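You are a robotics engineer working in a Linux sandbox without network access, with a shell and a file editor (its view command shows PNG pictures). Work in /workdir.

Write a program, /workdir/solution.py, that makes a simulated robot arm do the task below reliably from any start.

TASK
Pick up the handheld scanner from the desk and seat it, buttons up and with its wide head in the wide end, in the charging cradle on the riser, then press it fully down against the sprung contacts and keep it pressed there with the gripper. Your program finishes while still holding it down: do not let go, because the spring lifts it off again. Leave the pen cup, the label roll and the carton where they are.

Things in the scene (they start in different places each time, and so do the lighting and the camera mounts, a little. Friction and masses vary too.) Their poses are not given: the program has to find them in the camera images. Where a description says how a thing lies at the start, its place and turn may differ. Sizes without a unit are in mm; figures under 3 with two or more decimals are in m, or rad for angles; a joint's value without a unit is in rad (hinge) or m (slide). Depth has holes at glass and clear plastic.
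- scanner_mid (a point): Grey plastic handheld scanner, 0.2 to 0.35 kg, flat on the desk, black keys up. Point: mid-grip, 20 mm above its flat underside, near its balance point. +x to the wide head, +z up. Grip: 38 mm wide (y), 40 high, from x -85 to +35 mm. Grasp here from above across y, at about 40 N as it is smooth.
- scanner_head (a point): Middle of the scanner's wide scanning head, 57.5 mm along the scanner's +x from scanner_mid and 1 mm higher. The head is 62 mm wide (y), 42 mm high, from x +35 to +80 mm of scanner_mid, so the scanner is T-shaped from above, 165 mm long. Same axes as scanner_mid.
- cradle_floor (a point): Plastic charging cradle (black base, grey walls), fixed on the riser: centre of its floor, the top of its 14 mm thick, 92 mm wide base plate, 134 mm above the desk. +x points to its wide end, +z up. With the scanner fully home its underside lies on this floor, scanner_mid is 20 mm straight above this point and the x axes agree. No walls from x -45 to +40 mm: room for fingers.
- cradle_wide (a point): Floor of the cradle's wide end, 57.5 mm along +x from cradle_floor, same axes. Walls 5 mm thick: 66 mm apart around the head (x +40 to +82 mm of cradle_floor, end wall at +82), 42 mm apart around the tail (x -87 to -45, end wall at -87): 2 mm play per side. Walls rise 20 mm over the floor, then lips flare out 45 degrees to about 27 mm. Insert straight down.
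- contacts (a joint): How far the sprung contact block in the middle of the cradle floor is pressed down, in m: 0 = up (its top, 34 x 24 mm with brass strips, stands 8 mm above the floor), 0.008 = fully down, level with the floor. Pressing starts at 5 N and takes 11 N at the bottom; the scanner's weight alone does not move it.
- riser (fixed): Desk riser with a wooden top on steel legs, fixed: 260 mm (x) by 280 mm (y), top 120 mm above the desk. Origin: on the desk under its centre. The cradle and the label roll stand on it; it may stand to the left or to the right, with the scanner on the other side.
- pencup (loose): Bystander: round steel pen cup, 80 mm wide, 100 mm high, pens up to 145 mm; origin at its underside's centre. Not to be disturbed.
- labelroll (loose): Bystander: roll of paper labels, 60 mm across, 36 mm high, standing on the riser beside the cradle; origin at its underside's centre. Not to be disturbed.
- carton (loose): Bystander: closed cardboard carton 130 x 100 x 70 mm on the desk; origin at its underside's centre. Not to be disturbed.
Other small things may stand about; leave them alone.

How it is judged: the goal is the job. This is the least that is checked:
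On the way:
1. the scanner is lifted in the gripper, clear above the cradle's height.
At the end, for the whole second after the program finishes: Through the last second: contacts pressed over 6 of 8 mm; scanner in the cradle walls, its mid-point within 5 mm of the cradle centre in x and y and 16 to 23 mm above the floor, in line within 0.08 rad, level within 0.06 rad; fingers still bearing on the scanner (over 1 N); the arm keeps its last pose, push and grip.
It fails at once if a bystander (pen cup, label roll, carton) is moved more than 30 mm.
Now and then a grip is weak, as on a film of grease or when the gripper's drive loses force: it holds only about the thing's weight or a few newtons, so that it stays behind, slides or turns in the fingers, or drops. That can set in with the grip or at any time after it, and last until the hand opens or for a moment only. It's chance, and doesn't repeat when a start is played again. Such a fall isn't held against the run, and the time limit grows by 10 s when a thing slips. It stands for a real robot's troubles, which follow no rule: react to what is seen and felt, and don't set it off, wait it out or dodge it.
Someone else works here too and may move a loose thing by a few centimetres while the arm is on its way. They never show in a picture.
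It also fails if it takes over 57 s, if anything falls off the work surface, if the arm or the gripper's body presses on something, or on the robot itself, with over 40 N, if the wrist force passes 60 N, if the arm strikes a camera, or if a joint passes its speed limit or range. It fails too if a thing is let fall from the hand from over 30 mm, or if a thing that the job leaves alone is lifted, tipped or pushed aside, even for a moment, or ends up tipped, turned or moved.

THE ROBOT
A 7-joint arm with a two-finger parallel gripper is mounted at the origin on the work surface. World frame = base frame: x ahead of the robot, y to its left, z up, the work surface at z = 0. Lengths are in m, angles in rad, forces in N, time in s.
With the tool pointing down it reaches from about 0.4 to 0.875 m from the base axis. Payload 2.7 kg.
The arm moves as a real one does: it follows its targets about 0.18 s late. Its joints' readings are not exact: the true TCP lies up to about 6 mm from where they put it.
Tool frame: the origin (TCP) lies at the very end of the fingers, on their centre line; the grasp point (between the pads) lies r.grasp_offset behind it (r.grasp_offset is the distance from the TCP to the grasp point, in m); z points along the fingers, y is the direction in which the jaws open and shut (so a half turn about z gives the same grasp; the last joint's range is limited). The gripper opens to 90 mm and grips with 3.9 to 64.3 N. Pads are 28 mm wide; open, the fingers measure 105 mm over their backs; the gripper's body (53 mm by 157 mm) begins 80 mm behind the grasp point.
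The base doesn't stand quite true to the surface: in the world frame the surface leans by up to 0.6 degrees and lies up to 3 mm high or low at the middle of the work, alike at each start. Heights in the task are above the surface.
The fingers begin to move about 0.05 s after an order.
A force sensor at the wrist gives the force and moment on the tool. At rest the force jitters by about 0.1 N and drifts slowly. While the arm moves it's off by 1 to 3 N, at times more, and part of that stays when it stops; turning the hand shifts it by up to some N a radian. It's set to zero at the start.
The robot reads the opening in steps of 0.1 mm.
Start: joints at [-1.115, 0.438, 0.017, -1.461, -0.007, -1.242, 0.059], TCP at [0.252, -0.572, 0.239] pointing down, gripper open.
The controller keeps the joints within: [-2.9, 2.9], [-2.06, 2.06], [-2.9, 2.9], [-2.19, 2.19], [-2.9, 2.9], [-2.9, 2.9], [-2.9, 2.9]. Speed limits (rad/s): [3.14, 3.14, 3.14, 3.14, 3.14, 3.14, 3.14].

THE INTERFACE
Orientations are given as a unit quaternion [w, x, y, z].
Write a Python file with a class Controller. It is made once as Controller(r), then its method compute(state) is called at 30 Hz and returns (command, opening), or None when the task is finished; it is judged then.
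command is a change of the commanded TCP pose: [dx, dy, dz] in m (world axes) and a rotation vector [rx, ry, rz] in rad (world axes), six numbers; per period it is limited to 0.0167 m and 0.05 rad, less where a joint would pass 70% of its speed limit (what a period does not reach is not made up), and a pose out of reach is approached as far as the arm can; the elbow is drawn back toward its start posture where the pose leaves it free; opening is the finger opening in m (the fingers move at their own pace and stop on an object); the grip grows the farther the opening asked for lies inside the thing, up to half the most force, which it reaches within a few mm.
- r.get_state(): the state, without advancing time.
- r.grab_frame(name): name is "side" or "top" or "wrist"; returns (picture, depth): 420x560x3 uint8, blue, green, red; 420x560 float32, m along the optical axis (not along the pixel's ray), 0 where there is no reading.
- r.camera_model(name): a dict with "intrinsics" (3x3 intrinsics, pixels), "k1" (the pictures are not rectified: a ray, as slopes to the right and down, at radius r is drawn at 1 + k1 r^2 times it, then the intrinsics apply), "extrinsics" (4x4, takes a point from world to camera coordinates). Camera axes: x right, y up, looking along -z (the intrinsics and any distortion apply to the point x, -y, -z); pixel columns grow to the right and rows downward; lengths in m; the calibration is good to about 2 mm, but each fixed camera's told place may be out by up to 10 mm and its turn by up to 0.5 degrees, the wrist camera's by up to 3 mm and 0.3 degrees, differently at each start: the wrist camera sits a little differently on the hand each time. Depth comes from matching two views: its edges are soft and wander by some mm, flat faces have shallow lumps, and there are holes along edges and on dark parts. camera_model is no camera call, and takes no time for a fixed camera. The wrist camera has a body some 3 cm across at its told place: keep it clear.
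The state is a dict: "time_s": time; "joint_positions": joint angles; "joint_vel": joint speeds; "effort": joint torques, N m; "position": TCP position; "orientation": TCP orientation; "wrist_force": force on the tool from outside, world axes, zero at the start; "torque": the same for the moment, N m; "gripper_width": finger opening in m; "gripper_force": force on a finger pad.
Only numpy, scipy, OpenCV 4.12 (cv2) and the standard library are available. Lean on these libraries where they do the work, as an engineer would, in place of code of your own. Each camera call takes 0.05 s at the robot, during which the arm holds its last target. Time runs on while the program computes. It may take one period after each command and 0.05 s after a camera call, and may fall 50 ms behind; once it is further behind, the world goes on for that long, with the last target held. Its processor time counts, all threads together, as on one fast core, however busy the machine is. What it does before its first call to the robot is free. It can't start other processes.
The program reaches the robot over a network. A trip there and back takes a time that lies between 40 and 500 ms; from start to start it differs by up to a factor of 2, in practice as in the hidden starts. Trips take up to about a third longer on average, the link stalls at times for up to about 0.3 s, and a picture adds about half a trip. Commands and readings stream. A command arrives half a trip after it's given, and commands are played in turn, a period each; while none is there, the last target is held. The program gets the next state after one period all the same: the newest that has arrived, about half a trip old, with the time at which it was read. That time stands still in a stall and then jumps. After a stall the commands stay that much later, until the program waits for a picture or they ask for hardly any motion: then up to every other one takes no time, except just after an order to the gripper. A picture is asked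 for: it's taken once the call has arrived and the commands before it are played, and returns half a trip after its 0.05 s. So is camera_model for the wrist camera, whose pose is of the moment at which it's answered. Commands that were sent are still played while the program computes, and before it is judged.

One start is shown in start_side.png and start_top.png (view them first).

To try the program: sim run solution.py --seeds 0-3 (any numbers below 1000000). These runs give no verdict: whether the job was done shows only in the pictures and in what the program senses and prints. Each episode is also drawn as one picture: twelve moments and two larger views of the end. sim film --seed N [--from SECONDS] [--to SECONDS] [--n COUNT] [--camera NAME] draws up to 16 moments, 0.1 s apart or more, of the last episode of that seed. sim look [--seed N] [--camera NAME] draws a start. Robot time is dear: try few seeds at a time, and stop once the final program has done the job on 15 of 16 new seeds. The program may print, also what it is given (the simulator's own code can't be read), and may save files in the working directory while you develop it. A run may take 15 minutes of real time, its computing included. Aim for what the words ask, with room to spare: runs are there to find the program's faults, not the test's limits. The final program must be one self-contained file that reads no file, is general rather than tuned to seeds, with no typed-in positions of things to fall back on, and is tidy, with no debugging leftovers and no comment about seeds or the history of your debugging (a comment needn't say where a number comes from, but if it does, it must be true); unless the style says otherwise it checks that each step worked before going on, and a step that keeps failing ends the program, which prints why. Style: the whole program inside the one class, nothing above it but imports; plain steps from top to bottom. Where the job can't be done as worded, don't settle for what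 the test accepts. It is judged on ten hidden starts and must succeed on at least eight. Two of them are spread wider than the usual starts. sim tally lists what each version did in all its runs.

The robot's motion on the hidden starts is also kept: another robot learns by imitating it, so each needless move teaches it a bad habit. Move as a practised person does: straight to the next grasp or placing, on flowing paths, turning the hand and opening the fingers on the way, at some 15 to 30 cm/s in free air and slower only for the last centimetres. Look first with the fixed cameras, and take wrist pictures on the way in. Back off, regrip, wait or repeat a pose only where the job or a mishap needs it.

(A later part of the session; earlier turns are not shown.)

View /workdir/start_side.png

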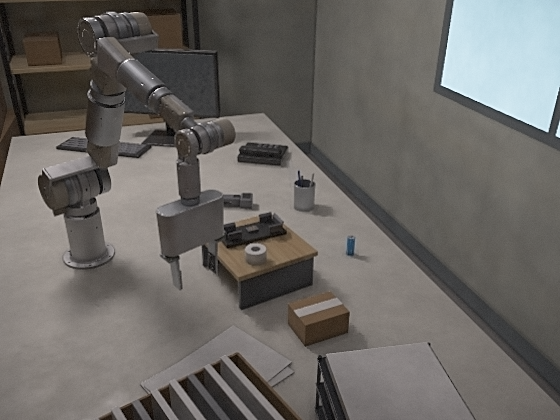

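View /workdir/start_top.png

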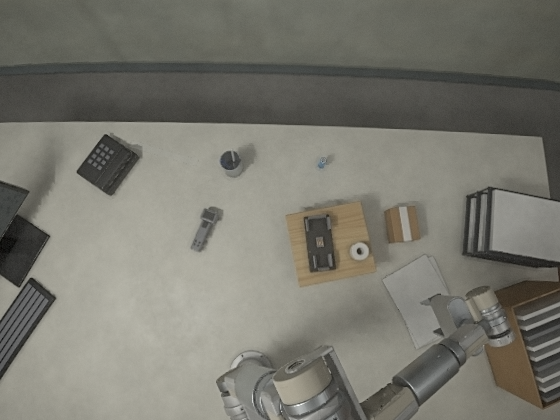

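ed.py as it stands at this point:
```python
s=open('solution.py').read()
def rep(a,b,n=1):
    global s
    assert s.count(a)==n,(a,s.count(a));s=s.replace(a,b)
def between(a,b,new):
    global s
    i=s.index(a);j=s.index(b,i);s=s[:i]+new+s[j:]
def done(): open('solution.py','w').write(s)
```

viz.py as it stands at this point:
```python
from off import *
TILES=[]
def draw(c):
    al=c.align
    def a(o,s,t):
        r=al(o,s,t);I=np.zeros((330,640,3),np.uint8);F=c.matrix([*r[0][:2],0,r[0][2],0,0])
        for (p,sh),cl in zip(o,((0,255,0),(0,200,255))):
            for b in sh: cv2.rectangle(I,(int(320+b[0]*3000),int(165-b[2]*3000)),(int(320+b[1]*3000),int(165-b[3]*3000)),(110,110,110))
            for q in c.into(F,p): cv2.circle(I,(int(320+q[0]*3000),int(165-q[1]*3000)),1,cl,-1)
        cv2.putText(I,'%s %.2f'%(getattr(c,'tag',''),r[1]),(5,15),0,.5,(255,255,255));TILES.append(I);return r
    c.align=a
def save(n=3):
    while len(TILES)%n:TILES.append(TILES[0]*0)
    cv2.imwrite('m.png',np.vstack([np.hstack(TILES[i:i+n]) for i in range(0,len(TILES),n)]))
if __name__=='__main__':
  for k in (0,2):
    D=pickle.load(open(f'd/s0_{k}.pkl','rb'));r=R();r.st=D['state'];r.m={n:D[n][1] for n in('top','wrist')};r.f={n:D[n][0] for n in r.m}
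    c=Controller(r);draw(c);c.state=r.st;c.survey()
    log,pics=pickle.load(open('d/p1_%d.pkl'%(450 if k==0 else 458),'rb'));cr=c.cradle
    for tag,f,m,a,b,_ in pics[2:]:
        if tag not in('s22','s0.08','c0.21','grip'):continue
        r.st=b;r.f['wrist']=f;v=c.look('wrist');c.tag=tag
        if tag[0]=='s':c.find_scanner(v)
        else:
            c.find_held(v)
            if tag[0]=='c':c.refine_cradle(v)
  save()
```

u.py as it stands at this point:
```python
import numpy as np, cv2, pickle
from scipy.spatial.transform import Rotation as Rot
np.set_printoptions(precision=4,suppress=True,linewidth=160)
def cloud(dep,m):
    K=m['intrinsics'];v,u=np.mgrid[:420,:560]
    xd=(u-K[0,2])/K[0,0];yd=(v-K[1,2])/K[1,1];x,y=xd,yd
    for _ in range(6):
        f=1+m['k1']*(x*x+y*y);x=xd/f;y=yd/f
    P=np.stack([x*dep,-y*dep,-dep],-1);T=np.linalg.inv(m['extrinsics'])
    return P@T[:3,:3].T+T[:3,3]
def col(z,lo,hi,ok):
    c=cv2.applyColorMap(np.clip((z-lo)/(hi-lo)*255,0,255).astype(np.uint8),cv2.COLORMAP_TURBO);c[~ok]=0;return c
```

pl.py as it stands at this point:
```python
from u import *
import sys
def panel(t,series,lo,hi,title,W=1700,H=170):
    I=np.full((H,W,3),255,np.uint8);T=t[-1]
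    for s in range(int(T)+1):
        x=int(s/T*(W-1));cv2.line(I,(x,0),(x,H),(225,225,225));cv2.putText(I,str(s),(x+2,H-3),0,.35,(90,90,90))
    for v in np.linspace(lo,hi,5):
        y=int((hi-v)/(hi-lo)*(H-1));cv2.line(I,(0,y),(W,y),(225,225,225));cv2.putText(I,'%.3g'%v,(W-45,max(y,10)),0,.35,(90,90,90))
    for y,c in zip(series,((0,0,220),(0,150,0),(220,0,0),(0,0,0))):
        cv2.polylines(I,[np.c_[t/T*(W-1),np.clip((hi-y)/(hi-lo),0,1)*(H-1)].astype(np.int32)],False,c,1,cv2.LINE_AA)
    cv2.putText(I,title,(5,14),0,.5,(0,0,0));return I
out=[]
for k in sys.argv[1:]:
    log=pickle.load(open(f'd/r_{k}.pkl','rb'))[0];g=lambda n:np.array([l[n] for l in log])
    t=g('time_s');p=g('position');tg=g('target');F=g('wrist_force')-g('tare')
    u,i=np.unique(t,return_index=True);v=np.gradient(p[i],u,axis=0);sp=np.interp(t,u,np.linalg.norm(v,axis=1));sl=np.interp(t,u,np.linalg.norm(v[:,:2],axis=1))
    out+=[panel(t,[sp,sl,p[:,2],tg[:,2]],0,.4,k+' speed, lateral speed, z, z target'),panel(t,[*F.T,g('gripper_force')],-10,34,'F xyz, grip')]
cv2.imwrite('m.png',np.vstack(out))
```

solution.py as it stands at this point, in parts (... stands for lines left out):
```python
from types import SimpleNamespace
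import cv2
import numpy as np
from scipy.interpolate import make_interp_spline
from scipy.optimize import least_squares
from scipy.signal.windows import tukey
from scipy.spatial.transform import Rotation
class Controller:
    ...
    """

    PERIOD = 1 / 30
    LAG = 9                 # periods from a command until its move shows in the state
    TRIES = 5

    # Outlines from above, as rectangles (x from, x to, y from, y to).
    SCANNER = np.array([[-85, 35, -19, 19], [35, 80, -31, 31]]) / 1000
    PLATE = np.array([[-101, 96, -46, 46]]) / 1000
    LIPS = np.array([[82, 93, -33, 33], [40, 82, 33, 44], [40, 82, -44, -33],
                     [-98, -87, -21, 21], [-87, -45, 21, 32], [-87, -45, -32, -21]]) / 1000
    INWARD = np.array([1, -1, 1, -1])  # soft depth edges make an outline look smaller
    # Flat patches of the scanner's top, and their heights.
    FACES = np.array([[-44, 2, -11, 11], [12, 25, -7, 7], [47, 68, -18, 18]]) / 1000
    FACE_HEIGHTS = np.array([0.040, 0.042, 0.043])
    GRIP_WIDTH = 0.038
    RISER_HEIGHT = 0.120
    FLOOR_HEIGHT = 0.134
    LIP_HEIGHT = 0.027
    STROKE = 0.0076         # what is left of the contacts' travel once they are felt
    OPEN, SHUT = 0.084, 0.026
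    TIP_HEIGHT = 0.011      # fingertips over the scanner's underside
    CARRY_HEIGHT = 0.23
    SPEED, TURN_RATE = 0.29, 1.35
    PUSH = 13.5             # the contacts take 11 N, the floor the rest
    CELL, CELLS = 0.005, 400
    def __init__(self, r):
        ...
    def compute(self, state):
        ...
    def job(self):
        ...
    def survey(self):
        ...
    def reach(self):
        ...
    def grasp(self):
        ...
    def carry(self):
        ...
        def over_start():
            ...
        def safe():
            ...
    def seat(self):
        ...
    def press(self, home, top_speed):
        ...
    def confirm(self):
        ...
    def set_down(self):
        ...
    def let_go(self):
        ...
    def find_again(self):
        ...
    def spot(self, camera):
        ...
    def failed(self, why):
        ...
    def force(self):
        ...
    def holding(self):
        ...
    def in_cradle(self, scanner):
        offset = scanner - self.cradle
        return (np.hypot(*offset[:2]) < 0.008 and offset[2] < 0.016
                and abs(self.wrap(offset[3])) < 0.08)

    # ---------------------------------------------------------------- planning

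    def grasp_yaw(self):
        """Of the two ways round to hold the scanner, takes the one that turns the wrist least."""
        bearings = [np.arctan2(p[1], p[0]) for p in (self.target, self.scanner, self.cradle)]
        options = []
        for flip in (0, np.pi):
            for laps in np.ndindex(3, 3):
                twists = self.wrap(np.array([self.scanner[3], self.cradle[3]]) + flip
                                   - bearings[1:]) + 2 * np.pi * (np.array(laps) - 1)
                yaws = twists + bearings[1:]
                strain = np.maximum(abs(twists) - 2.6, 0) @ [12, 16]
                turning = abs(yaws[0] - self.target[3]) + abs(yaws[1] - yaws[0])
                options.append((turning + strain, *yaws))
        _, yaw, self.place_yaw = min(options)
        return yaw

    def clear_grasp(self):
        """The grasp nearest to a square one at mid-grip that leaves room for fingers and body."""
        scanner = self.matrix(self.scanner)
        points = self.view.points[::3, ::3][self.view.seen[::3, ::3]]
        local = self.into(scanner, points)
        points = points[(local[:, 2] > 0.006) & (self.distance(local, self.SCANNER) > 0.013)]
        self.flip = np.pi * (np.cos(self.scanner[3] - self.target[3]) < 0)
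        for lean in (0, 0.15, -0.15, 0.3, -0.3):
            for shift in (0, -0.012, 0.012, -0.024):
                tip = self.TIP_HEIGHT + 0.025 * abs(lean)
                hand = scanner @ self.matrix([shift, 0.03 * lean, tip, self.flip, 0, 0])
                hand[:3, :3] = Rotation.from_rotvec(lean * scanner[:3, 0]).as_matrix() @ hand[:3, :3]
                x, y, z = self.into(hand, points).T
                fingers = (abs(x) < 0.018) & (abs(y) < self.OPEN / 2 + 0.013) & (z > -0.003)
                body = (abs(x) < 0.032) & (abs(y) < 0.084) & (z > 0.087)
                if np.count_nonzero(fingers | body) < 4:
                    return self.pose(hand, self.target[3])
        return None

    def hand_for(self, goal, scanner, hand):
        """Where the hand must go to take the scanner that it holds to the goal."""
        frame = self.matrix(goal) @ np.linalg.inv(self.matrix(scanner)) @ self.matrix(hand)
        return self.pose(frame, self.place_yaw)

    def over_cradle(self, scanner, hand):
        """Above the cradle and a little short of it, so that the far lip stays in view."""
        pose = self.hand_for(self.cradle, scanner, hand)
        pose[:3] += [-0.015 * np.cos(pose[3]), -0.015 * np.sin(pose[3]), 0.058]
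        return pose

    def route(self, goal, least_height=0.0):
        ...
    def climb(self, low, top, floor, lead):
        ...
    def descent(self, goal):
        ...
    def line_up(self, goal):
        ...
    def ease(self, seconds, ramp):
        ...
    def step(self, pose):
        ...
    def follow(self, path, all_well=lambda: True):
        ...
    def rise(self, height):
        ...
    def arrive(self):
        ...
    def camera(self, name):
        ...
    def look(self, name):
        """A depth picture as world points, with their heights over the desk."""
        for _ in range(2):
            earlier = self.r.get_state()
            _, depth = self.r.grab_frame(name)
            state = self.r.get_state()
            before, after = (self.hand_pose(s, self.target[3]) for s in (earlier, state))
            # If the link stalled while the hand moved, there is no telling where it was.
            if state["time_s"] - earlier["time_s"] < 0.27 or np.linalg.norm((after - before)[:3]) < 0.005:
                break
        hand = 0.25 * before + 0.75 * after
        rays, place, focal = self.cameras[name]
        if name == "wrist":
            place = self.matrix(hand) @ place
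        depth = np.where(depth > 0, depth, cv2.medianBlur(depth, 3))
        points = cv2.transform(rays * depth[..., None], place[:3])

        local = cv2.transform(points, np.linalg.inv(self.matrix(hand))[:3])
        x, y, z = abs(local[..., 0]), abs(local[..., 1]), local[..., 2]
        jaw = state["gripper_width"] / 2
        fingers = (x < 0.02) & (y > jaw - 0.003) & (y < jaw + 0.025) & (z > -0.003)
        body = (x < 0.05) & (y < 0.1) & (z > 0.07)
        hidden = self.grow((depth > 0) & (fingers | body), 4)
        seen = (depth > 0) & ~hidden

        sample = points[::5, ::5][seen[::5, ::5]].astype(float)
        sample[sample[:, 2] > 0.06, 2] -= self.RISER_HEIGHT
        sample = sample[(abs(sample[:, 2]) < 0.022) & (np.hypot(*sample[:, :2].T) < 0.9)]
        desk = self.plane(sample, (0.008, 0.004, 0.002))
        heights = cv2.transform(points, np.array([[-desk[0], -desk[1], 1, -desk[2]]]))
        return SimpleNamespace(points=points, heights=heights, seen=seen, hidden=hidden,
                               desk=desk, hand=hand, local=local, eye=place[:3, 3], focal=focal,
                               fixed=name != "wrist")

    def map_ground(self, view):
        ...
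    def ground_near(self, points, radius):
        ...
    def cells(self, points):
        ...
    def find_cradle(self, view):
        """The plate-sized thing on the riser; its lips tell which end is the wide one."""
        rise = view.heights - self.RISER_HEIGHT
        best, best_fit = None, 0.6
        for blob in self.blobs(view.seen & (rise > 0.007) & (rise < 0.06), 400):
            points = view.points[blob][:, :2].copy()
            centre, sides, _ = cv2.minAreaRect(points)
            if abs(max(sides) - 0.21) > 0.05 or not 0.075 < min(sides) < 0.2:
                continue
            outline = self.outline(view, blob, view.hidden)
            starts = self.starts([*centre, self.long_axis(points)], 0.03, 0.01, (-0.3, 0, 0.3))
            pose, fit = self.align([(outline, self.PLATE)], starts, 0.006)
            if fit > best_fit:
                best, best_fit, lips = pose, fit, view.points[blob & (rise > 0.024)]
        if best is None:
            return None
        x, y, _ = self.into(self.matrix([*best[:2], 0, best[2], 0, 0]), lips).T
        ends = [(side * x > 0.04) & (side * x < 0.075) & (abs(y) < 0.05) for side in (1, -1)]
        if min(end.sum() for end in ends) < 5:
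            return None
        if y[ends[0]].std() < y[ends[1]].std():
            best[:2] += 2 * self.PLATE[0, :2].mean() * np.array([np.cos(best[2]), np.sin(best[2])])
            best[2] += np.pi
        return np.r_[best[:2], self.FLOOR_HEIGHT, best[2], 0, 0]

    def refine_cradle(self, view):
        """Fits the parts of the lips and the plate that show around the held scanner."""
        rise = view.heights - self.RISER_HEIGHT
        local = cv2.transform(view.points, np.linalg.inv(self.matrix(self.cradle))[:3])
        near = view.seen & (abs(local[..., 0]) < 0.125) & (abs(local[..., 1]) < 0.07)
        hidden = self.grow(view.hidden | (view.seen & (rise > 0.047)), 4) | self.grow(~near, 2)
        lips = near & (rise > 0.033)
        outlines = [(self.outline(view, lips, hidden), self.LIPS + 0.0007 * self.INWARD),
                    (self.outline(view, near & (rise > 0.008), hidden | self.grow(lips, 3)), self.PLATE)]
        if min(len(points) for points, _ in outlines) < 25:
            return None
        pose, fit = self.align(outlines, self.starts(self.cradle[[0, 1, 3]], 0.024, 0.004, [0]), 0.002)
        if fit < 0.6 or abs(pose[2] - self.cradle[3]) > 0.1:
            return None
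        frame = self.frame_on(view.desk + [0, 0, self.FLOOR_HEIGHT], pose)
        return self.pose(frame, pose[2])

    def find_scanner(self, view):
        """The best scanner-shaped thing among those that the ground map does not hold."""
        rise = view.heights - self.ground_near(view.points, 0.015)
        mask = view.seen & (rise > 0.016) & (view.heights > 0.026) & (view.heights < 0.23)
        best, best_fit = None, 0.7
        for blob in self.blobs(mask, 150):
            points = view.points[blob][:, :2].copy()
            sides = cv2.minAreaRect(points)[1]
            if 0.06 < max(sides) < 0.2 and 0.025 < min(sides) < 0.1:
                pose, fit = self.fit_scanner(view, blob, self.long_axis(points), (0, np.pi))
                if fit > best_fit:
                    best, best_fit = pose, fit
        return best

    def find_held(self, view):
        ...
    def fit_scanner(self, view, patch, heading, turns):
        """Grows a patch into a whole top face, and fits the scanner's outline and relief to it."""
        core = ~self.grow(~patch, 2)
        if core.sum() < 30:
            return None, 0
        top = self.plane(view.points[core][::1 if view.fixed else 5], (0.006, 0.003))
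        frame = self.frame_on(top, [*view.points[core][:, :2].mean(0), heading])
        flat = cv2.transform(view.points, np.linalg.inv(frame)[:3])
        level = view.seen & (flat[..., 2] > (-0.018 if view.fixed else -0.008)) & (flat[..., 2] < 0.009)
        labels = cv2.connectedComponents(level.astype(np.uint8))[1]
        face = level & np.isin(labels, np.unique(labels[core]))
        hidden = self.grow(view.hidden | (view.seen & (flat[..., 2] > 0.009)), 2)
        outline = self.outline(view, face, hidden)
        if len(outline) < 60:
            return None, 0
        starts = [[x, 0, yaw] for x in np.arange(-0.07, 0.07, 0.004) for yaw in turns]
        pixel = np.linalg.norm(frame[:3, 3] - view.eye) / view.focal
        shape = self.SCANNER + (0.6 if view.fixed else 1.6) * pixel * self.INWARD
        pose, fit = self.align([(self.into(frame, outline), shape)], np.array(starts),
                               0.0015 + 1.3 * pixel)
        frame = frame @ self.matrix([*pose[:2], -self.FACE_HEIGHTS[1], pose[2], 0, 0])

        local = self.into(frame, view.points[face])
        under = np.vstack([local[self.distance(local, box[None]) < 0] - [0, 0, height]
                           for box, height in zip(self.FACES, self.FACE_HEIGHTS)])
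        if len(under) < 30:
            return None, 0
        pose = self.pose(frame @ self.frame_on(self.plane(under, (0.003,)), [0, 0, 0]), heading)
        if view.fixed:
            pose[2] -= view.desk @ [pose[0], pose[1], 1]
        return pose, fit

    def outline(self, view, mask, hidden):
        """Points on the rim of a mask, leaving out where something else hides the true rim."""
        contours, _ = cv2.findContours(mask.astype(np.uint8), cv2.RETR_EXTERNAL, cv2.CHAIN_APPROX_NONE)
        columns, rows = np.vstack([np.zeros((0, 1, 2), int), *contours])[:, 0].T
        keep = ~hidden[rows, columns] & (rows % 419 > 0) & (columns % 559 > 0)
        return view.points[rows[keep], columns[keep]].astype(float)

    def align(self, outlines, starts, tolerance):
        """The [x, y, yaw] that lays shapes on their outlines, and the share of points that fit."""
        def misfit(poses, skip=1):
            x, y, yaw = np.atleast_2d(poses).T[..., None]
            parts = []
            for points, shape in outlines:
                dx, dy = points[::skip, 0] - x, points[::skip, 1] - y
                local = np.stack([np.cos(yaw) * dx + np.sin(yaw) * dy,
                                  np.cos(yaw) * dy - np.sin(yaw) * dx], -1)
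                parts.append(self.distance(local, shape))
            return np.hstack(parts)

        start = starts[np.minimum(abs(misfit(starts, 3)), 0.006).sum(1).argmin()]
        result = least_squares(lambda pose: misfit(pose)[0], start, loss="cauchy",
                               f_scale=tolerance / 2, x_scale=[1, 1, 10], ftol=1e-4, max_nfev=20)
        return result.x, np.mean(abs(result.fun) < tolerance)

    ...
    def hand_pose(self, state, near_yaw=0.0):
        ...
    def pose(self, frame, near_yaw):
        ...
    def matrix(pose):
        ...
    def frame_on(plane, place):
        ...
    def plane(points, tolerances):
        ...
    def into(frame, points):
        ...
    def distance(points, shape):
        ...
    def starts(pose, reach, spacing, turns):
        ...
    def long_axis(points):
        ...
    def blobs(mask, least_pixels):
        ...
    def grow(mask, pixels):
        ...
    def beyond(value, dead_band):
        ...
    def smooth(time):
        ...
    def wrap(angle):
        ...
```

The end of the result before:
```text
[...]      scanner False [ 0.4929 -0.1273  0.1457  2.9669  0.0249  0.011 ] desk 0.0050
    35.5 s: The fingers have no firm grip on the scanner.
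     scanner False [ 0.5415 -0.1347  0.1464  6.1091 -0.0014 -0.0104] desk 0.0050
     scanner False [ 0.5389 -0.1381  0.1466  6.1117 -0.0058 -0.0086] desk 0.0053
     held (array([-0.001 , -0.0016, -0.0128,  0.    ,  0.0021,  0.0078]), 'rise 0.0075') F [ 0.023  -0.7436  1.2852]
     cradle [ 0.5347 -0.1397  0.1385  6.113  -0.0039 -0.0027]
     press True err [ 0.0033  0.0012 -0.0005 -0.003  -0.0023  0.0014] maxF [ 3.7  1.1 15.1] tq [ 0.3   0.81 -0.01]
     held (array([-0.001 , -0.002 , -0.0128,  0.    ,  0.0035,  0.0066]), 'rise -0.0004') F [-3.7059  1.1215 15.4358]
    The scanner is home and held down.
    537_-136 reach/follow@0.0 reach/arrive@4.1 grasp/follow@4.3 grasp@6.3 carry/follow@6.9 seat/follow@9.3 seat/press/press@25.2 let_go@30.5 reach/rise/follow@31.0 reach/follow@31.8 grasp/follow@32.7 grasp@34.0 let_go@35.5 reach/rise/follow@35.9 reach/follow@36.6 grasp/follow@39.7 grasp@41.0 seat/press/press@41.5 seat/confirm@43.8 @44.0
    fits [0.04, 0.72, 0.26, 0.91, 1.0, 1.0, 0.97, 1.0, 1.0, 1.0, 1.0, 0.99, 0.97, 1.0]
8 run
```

```bash
cd /workdir; python3 - <<'E'
from ed import *
rep("[[-85, 35, -19, 19], [35, 80, -31, 31]]","[[-85, 80, -19, 19], [35, 80, -31, 31]]")
done()
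E
cat > rp.py <<'E'
from viz import *
def load(k):
    log,pics,models=pickle.load(open(k if k.endswith('pkl') else f'd/r_{k}.pkl','rb'));r=R();r.st=models['wrist'][1];r.m={n:models[n][0] for n in models};r.f={'top':pics[0][1]}
    c=Controller(r);c.state=r.st;return c,r,log,pics
def setpic(c,r,p):
    r.st=p[3];r.f[p[0]]=p[1];c.state=r.st;return c.look(p[0])
if __name__=='__main__':
  for k in ('537_-136','536_-78','608_-198'):
    c,r,log,pics=load(k);draw(c);c.survey();print(c.scanner,c.cradle)
    v=c.view;d=np.linalg.norm(v.points-c.scanner[:3],axis=-1);y,x=np.unravel_index(d.argmin(),d.shape)
    TILES.append(cv2.resize(np.hstack([pics[0][1][0][y-33:y+33,x-32:x+32],col(v.heights,-.01,.06,v.seen)[y-33:y+33,x-32:x+32]]),(640,330),interpolation=0))
  save()
E
python3 rp.py
```

View /workdir/m.png

```text
[ 0.5417  0.236  -0.0022  2.6613  0.0549 -0.0495] [ 0.5372 -0.1364  0.134   6.0986  0.      0.    ]
[ 0.6956  0.1434  0.0008 -2.7396  0.0239  0.1362] [ 0.536  -0.0778  0.134   6.0544  0.      0.    ]
[ 0.58    0.2161 -0.0012 -2.1059 -0.0485  0.1023] [ 0.6078 -0.1981  0.134   6.1299  0.      0.    ]
```

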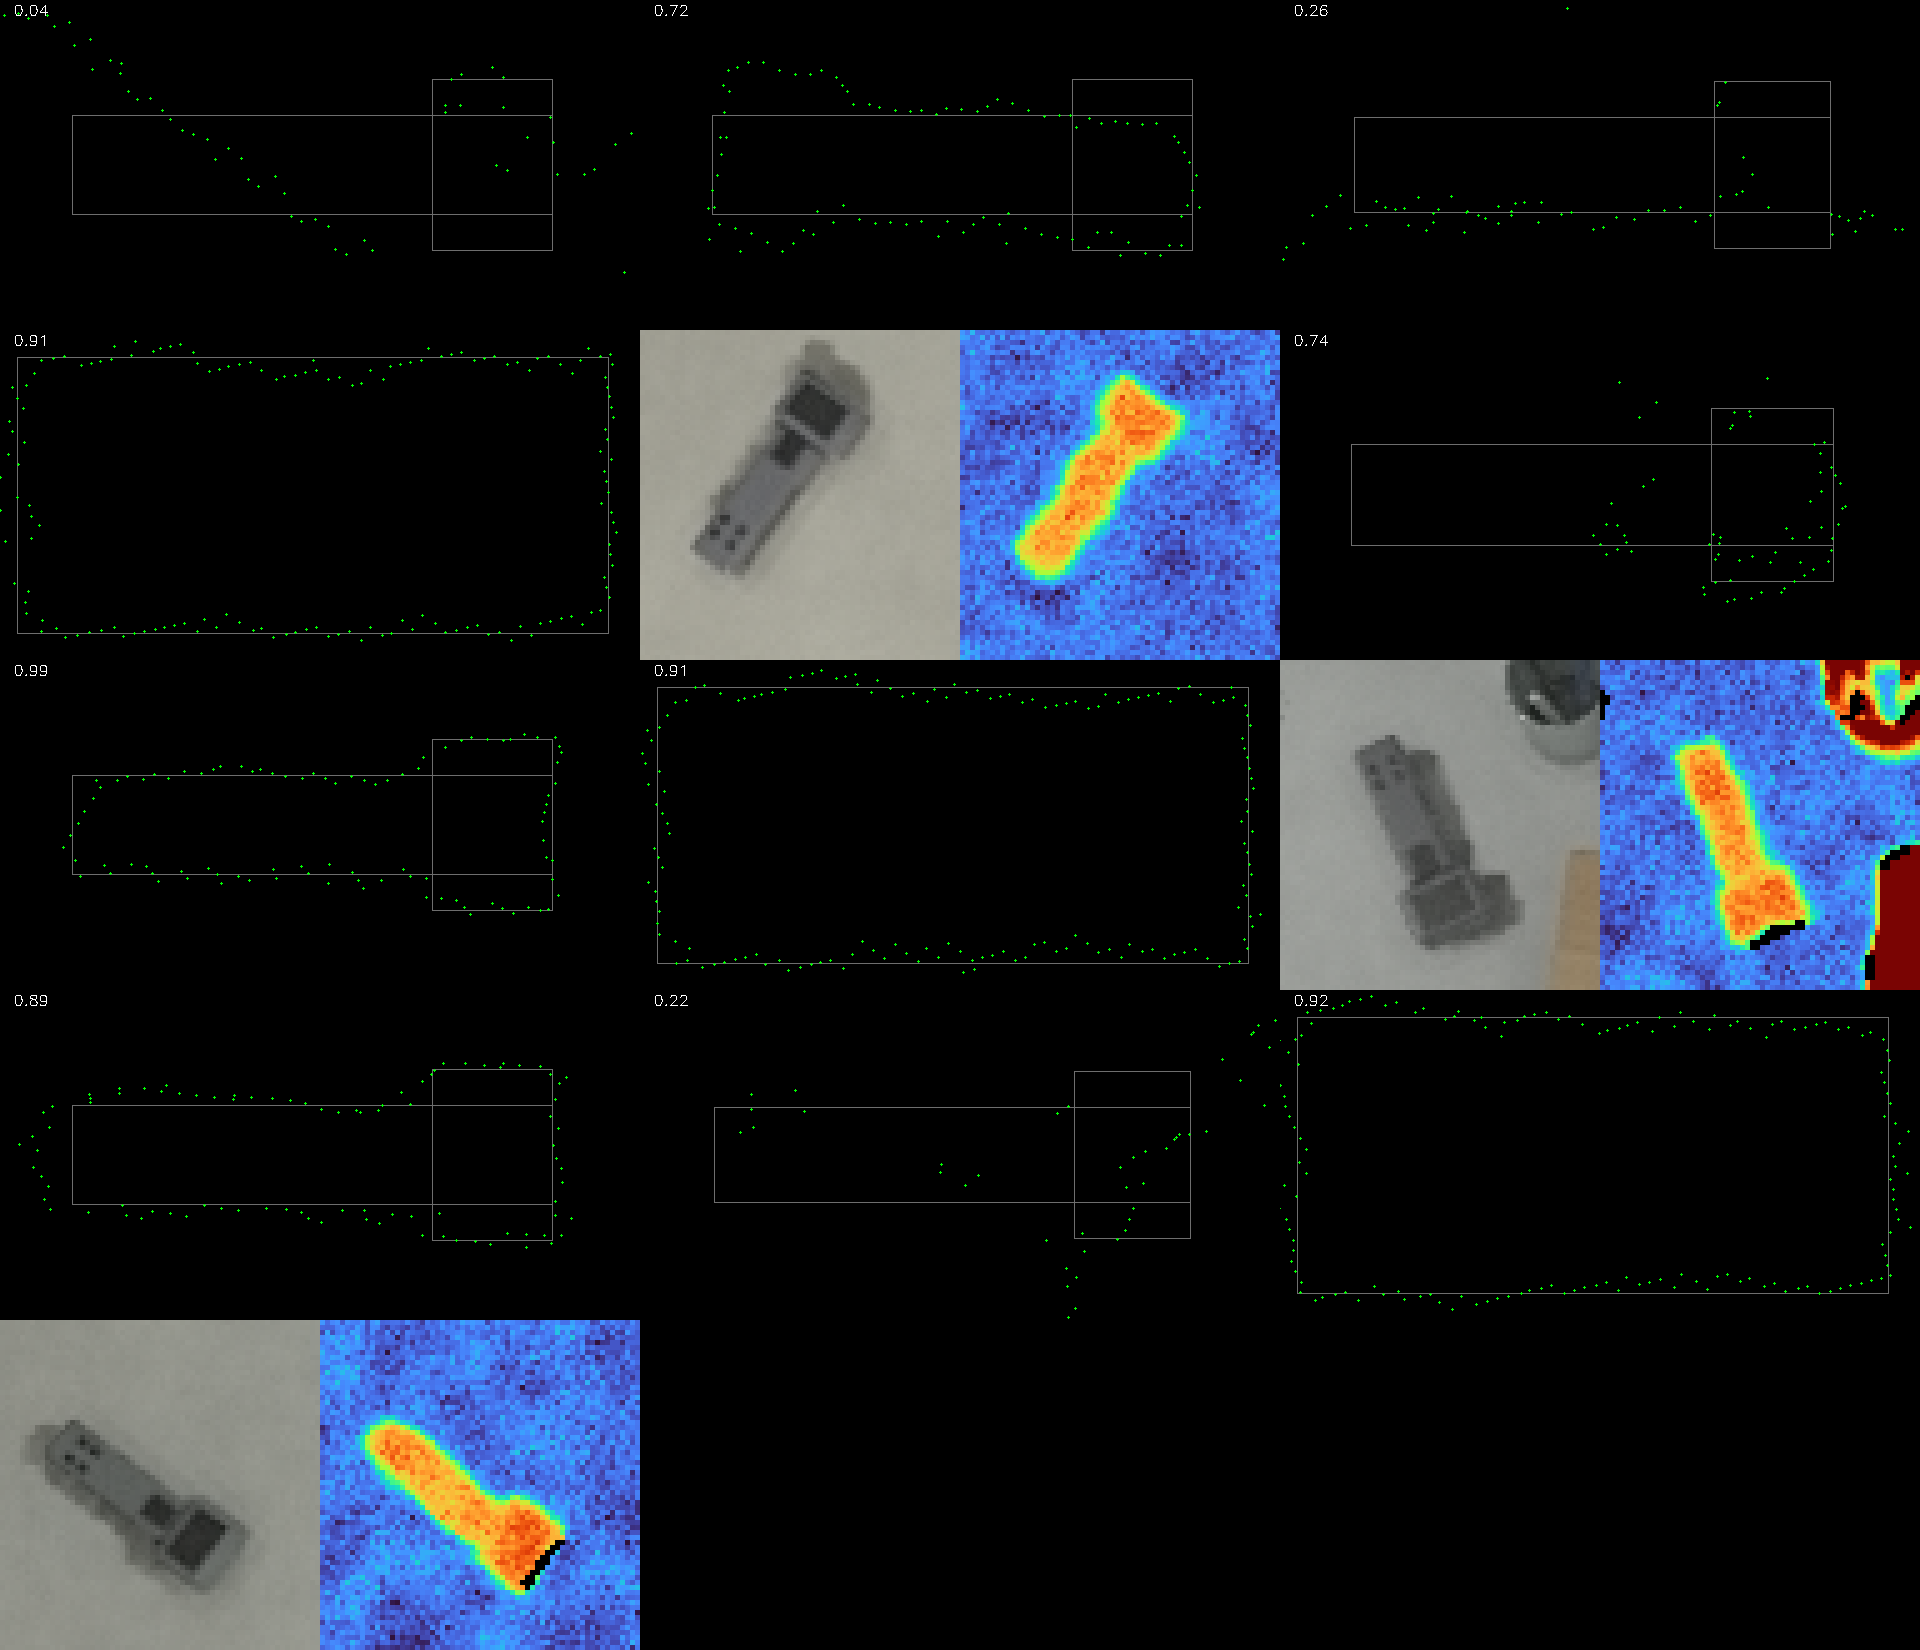

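```bash
cd /workdir; python3 - <<'E'
from ed import *
between("    def grasp_yaw(self):","    def clear_grasp",'''    def laps(self, yaw, place):
        """The hand's ways to take a yaw at a place, each with a cost for nearing the wrist's stop."""
        bearing = np.arctan2(place[1], place[0])
        twists = self.wrap(yaw - bearing) + np.array([-2 * np.pi, 0, 2 * np.pi])
        return list(zip(bearing + twists, 14 * np.maximum(abs(twists) - 2.6, 0)))

    def grasp_yaw(self):
        """Of the two ways round to hold the scanner, takes the one that turns the wrist least."""
        return min((abs(pick - self.target[3]) + abs(place - pick) + strain + more_strain, pick)
                   for flip in (0, np.pi)
                   for pick, strain in self.laps(self.scanner[3] + flip, self.scanner)
                   for place, more_strain in self.laps(self.cradle[3] + flip, self.cradle))[1]

''')
rep("self.pose(frame, self.place_yaw)","self.pose(frame, hand[3])")
rep('''        pose[:3] += [-0.015''','''        pose[3] = min((abs(yaw - hand[3]) + strain, yaw) for yaw, strain in self.laps(pose[3], pose))[1]
        pose[:3] += [-0.015''')
rep('''            if 0.06 < max(sides) < 0.2 and 0.025 < min(sides) < 0.1:''','''            shortest = 0.06 if (self.grow(blob, 2) & view.hidden).any() else 0.13
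            if shortest < max(sides) < 0.2 and 0.025 < min(sides) < 0.1:''')
rep('''        hidden = self.grow((depth > 0) & (fingers | body), 4)
''','''        hidden = self.grow((depth > 0) & (fingers | body), 4)
        hidden[[0, -1]] = hidden[:, [0, -1]] = True
''')
rep('''        keep = ~hidden[rows, columns] & (rows % 419 > 0) & (columns % 559 > 0)
''','''        keep = ~hidden[rows, columns]
''')
between("        starts = [[x, 0, yaw]","        frame = frame @ self.matrix([*pose[:2], -self",'''        pixel = np.linalg.norm(frame[:3, 3] - view.eye) / view.focal
        shape = self.SCANNER + (0.3 if view.fixed else 1.6) * pixel * self.INWARD
        outlines = [(self.into(frame, outline), shape)]
        fits = [self.align(outlines, np.array([[x, 0, turn] for x in np.arange(-0.07, 0.07, 0.004)]),
                           0.0015 + 1.3 * pixel) for turn in turns]
        pose, fit, _ = min(fits, key=lambda found: found[2])
''')
rep('''        if len(under) < 30:
            return None, 0
        pose = self.pose(frame @ self.frame_on(self.plane(under, (0.003,)), [0, 0, 0]), heading)
''','''        if len(under) < 30:
            return None, 0
        pose = self.pose(frame @ self.frame_on(self.plane(under, (0.003,)), [0, 0, 0]), heading)
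        if np.hypot(*pose[4:]) > 0.8:
            return None, 0
''')
rep('''        """The [x, y, yaw] that lays shapes on their outlines, and the share of points that fit."""''','''        """Lays shapes on their outlines: [x, y, yaw], the share of points that fit, the misfit."""''')
rep("return result.x, np.mean(abs(result.fun) < tolerance)","return result.x, np.mean(abs(result.fun) < tolerance), np.minimum(abs(result.fun), 0.012).mean()")
rep("pose, fit = self.align([(outline, self.PLATE)]","pose, fit, _ = self.align([(outline, self.PLATE)]")
rep("        pose, fit = self.align(outlines, self.starts(self.cradle[[0, 1, 3]], 0.024, 0.004, [0]), 0.002)","        starts = self.starts(self.cradle[[0, 1, 3]], 0.024, 0.004, [0])\n        pose, fit, _ = self.align(outlines, starts, 0.002)")
done()
E
cat > all.py <<'E'
from rp import *
import glob
cv2.setNumThreads(1)
for f in sorted(glob.glob('d/r_*.pkl')):
    c,r,log,pics=load(f);al=c.align;F=[]
    def a(o,s,t,al=al,F=F):
        q=al(o,s,t);F.append('%.2f/%.1f'%(q[1],q[2]*1e3));return q
    c.align=a;c.survey();print(f,c.scanner[:4],c.cradle[3].round(2),*F)
    for p in pics[1:]:
        if p[3]['gripper_width']>.06:
            F.clear();v=setpic(c,r,p);s=c.find_scanner(v);print('      ',p[0],s,*F)
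E
OMP_NUM_THREADS=1 python3 all.py; python3 -c "
from u import *
for k in ('465_-227','578_-147'):
  log=pickle.load(open(f'd/r_{k}.pkl','rb'))[0];print(k)
  for l in [l for l in log if 'press' in l['tag'] or 'conf' in l['tag']][-34:]+log[-1:]:print('%.3f %.4f %.4f'%(l['time_s'],l['target'][2],l['position'][2]),(l['wrist_force']-l['tare']).round(1))
"
```

```text
d/r_394_-133.pkl [0.4476 0.3643 0.0001 0.178 ] 0.24 0.72/4.7 0.94/2.6 0.97/2.3
       wrist [ 0.4548  0.3555 -0.0031 -6.0819 -0.0037  0.0081] 0.55/4.9 0.99/0.6
       wrist [ 0.4047 -0.1453  0.1542 -6.039  -0.0029 -0.0042] 0.59/4.4 0.99/0.6
       wrist [ 0.4042 -0.1456  0.145  -6.0427 -0.0011 -0.0024] 0.57/4.7 0.99/0.7
d/r_398_-179.pkl [ 0.651   0.1112 -0.0015  0.3507] 6.15 0.58/5.9 1.00/1.7 1.00/1.9
       wrist [ 0.6584  0.1098 -0.0051  0.3641 -0.0019 -0.0034] 0.27/5.7 0.29/6.0 0.58/4.7 1.00/0.6
d/r_450_176.pkl [ 0.5941 -0.2383  0.0007  0.4744] 0.11 0.71/4.9 1.00/1.9 0.92/2.6
       wrist [ 0.6063 -0.2194 -0.0005  0.4648 -0.     -0.0056] 0.51/5.6 0.98/0.6
d/r_451_136.pkl [ 0.5813 -0.2583 -0.001  -0.898 ] 6.04 0.71/4.3 0.99/1.5 0.32/9.4 0.31/9.1 0.86/3.0
       wrist [ 0.5925 -0.2563 -0.0054  5.3925 -0.0029 -0.0122] 0.54/5.0 1.00/0.5
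d/r_460_-261.pkl [ 0.577   0.2336  0.0014 -5.8501] 6.09 0.74/4.6 1.00/1.8 0.96/2.5
       wrist [ 0.5815  0.239  -0.004   0.4818  0.0023 -0.0062] 0.54/5.0 1.00/0.6
d/r_465_-227.pkl [ 0.4815  0.1007 -0.003   2.8817] 0.23 0.95/1.9 0.71/4.6 0.91/2.8
       wrist [ 0.487   0.0935 -0.0034  2.8647  0.0025  0.0002] 1.00/0.6 0.67/3.8
d/r_482_194.pkl [ 0.4889 -0.2126  0.0001 -6.0866] 6.13 0.64/4.7 0.99/2.0 0.93/2.5
       wrist [ 0.4947 -0.2132 -0.0031  0.1906  0.0009  0.0009] 0.53/4.9 1.00/0.6
d/r_483_-234.pkl [ 0.6118  0.1895 -0.0007  2.5265] 0.06 0.97/2.4 0.68/5.0 0.94/2.5
       wrist [ 0.5831  0.177  -0.0026  2.487   0.0089  0.0026] 1.00/0.6 0.77/2.6
       wrist [ 0.4796 -0.2329  0.1453 -6.2111  0.0027 -0.0081] 0.84/1.8 1.00/0.4
       wrist [ 0.4777 -0.2347  0.1454 -6.2142  0.0032 -0.0018] 0.86/1.7 1.00/0.5
       wrist [ 0.4781 -0.2334  0.146  -6.2044  0.01   -0.0017] 0.74/2.6 1.00/0.4
       wrist [ 0.4785 -0.2336  0.1452 -6.2113  0.0054 -0.0079] 0.78/2.3 1.00/0.4
       wrist None
       top None 0.16/10.4 0.14/10.4
       wrist None
       top [ 0.4842 -0.2354  0.1418  0.0788 -0.005  -0.0139] 0.58/5.9 0.96/2.0
       wrist [ 0.4838 -0.2382  0.1446  0.0766 -0.0103 -0.0071] 0.57/4.6 1.00/0.6
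d/r_485_-234.pkl [ 0.6124  0.19   -0.0009  2.5224] 0.06 0.98/2.2 0.68/5.0 0.94/2.4
       wrist [ 0.5824  0.1771 -0.0027  2.4882  0.0067  0.0037] 0.98/0.6 0.75/2.6
d/r_495_287.pkl [ 0.6011 -0.1219  0.0001  6.0167] 6.06 0.68/4.7 0.98/2.2 0.89/2.9
       wrist [ 0.6007 -0.1242 -0.0011  6.0375 -0.0036 -0.002 ] 0.55/4.7 1.00/0.5
d/r_524_-84.pkl [ 0.5485  0.1461 -0.0012  3.0869] 6.31 0.99/1.8 0.58/5.8 0.24/9.9 0.21/10.0 0.86/3.2
       wrist [ 0.5414  0.1742 -0.0087  3.0881  0.0005 -0.0064] 1.00/0.4 0.77/2.5
d/r_534_361.pkl [ 0.4994 -0.2894 -0.0019  5.7617] 6.04 0.59/6.0 1.00/1.9 0.88/3.2
       wrist [ 0.5121 -0.2918 -0.0083  5.7726 -0.0005 -0.0019] 0.53/5.0 1.00/0.6
d/r_536_-78.pkl [ 0.6961  0.1437  0.001  -2.7374] 6.05 0.99/2.0 0.65/5.2 0.91/2.6
       wrist [ 0.6684  0.1163 -0.0085 -2.7236 -0.0101  0.003 ] 0.95/1.0 0.54/5.2
d/r_537_-136.pkl [ 0.5448  0.2358 -0.0011 -0.5683] 6.1 0.71/4.6 0.99/2.3 0.26/9.8 0.25/9.8 0.91/2.6
       wrist [ 0.5836  0.2556  0.0023 -0.5788 -0.0031 -0.001 ] 0.80/2.2 1.00/0.6
       wrist [ 0.5829  0.2554  0.0029 -0.5809 -0.0006 -0.0011] 0.80/2.2 1.00/0.6
       wrist [ 0.5415 -0.1338  0.1455 -0.1651 -0.002  -0.0103] 0.84/1.8 1.00/0.4
       wrist [ 0.5395 -0.1358  0.1463 -0.1753 -0.0029 -0.0107] 0.86/1.6 1.00/0.4
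       wrist [ 0.5418 -0.1341  0.1467  6.11   -0.0013 -0.0102] 0.79/2.2 1.00/0.4
       wrist [ 0.5391 -0.1378  0.1465  6.1159 -0.0058 -0.0083] 0.55/4.8 0.99/0.6
d/r_544_318.pkl [ 0.4931 -0.1932  0.0002  4.669 ] 6.12 0.60/5.3 0.97/2.5 0.80/3.6
       wrist [ 0.5002 -0.1948 -0.0066  4.7007 -0.007   0.0047] 0.55/5.0 1.00/0.7
d/r_562_159.pkl [ 0.5806 -0.2352 -0.0013 -3.037 ] 6.13 1.00/1.8 0.60/5.5 0.90/2.8
       wrist [ 0.5937 -0.2443 -0.0036 -3.0257 -0.0072  0.0021] 1.00/0.6 0.60/4.2
d/r_573_210.pkl [ 0.4628 -0.2846 -0.0009 -2.8397] 6.03 0.99/1.8 0.71/4.5 0.85/3.3
       wrist [ 0.473  -0.297  -0.0078 -2.8104 -0.0061  0.0066] 0.99/0.7 0.64/4.0
d/r_578_-147.pkl [ 0.4893  0.1729 -0.0017  1.115 ] 6.01 0.98/1.9 0.61/5.3 0.93/2.5
       wrist [ 0.4931  0.1688 -0.0045  1.1226  0.0006  0.0053] 0.99/0.7 0.55/4.6
d/r_608_-198.pkl [ 0.5805  0.2172 -0.0012  4.1706] 6.13 0.67/5.2 0.93/2.6 0.40/8.0 0.32/9.0 0.92/2.5
       wrist [ 0.6073  0.2279 -0.004   4.1885 -0.0021  0.0054] 0.61/4.1 1.00/0.6
d/r_622_173.pkl [ 0.4836 -0.1716 -0.0007 -1.669 ] 6.07 0.15/10.6 0.16/10.6 0.70/4.8 0.91/2.9 0.89/3.0
       wrist [ 0.4915 -0.1782 -0.0027  4.5986 -0.0023 -0.    ] 0.51/5.6 1.00/0.7
465_-227
9.833 0.1534 0.1663 [ 1.9  1.1 -0.6]
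9.867 0.1524 0.1650 [ 1.1  1.4 -0.7]
9.900 0.1516 0.1637 [ 0.9  1.4 -0.8]
9.933 0.1509 0.1624 [ 1.2  1.4 -0.3]
9.967 0.1502 0.1611 [ 1.3  1.1 -0.6]
10.000 0.1497 0.1598 [ 1.5  1.3 -0.3]
10.033 0.1493 0.1585 [ 1.2  1.1 -0.6]
10.067 0.1489 0.1572 [ 1.8  1.2 -0.5]
10.100 0.1485 0.1560 [ 2.   1.1 -0.1]
10.133 0.1481 0.1550 [1.2 1.9 5.1]
10.167 0.1478 0.1543 [0.8 2.6 5.2]
10.200 0.1474 0.1537 [0.2 2.8 5.7]
10.233 0.1471 0.1531 [-0.2  2.3  6.4]
10.267 0.1468 0.1526 [0.2 2.8 7.2]
10.300 0.1465 0.1520 [0.2 2.7 7.1]
10.333 0.1463 0.1515 [0.2 2.5 7.4]
10.367 0.1462 0.1510 [-0.3  2.6  7.5]
10.400 0.1461 0.1506 [-0.3  2.4  8.3]
10.433 0.1460 0.1502 [-0.1  2.3  8.5]
10.467 0.1459 0.1498 [-0.4  2.5  8.8]
10.500 0.1458 0.1495 [-0.5  2.6  9.1]
10.533 0.1457 0.1491 [-0.2  2.8  9.5]
10.567 0.1457 0.1488 [-0.2  3.   9.8]
10.600 0.1456 0.1485 [-0.4  2.6 10. ]
10.633 0.1455 0.1482 [-0.5  3.  10.1]
10.667 0.1455 0.1480 [-0.6  2.9 10.1]
10.700 0.1454 0.1477 [-0.4  2.9 10.5]
10.733 0.1453 0.1475 [-1.   3.1 12.2]
10.767 0.1453 0.1474 [-1.9  4.1 16. ]
10.800 0.1453 0.1474 [-1.9  4.1 18.4]
10.833 0.1453 0.1473 [-2.   4.4 20.9]
10.867 0.1453 0.1473 [-3.4  5.6 25. ]
10.900 0.1453 0.1473 [-4.1  6.5 29. ]
10.933 0.1453 0.1473 [-4.6  7.  32.6]
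11.183 0.1453 0.1473 [-5.8  6.7 33. ]
578_-147
9.450 0.1483 0.1548 [-0.2  0.2  0.3]
9.483 0.1480 0.1537 [0.2 0.5 0.9]
9.517 0.1475 0.1531 [-0.8  0.9  5.8]
9.550 0.1470 0.1526 [-1.4  0.8  6.1]
9.583 0.1466 0.1522 [-1.2  1.   6.4]
9.617 0.1462 0.1518 [-1.   0.9  6.9]
9.650 0.1458 0.1514 [-1.6  1.4  7.2]
9.683 0.1455 0.1509 [-1.5  0.9  7.3]
9.717 0.1452 0.1504 [-1.5  0.9  7.8]
9.750 0.1450 0.1499 [-1.5  1.1  8.3]
9.783 0.1449 0.1495 [-1.5  1.   8.4]
9.817 0.1448 0.1490 [-1.9  1.2  8.9]
9.850 0.1446 0.1485 [-2.1  1.2  9.2]
9.883 0.1445 0.1481 [-2.1  0.9  9.6]
9.917 0.1445 0.1477 [-2.1  0.9  9.7]
9.950 0.1444 0.1475 [-2.   1.1 10.2]
9.983 0.1443 0.1472 [-2.1  1.3 10.2]
10.017 0.1442 0.1470 [-2.3  1.2 10.5]
10.050 0.1441 0.1469 [-1.9  1.1 10.4]
10.083 0.1440 0.1467 [-2.1  1.3 10.4]
10.117 0.1440 0.1465 [-2.1  1.2 10.4]
10.150 0.1439 0.1464 [-2.4  1.5 10.7]
10.183 0.1438 0.1462 [-2.1  1.3 10.8]
10.217 0.1438 0.1461 [-2.1  1.4 10.6]
10.250 0.1437 0.1460 [-2.   1.4 10.9]
10.283 0.1436 0.1458 [-2.2  1.5 10.6]
10.317 0.1436 0.1457 [-1.9  1.5 11.1]
10.350 0.1435 0.1456 [-2.7  1.9 13.2]
10.383 0.1435 0.1456 [-4.1  2.6 16.4]
10.417 0.1435 0.1456 [-4.3  2.7 17.7]
10.450 0.1435 0.1456 [-5.1  3.1 19.1]
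10.483 0.1435 0.1456 [-5.4  3.3 20.6]
10.517 0.1435 0.1456 [-5.8  3.5 21.8]
10.550 0.1435 0.1456 [-6.1  3.7 23.4]
10.733 0.1435 0.1456 [-8.2  4.5 30.4]
```

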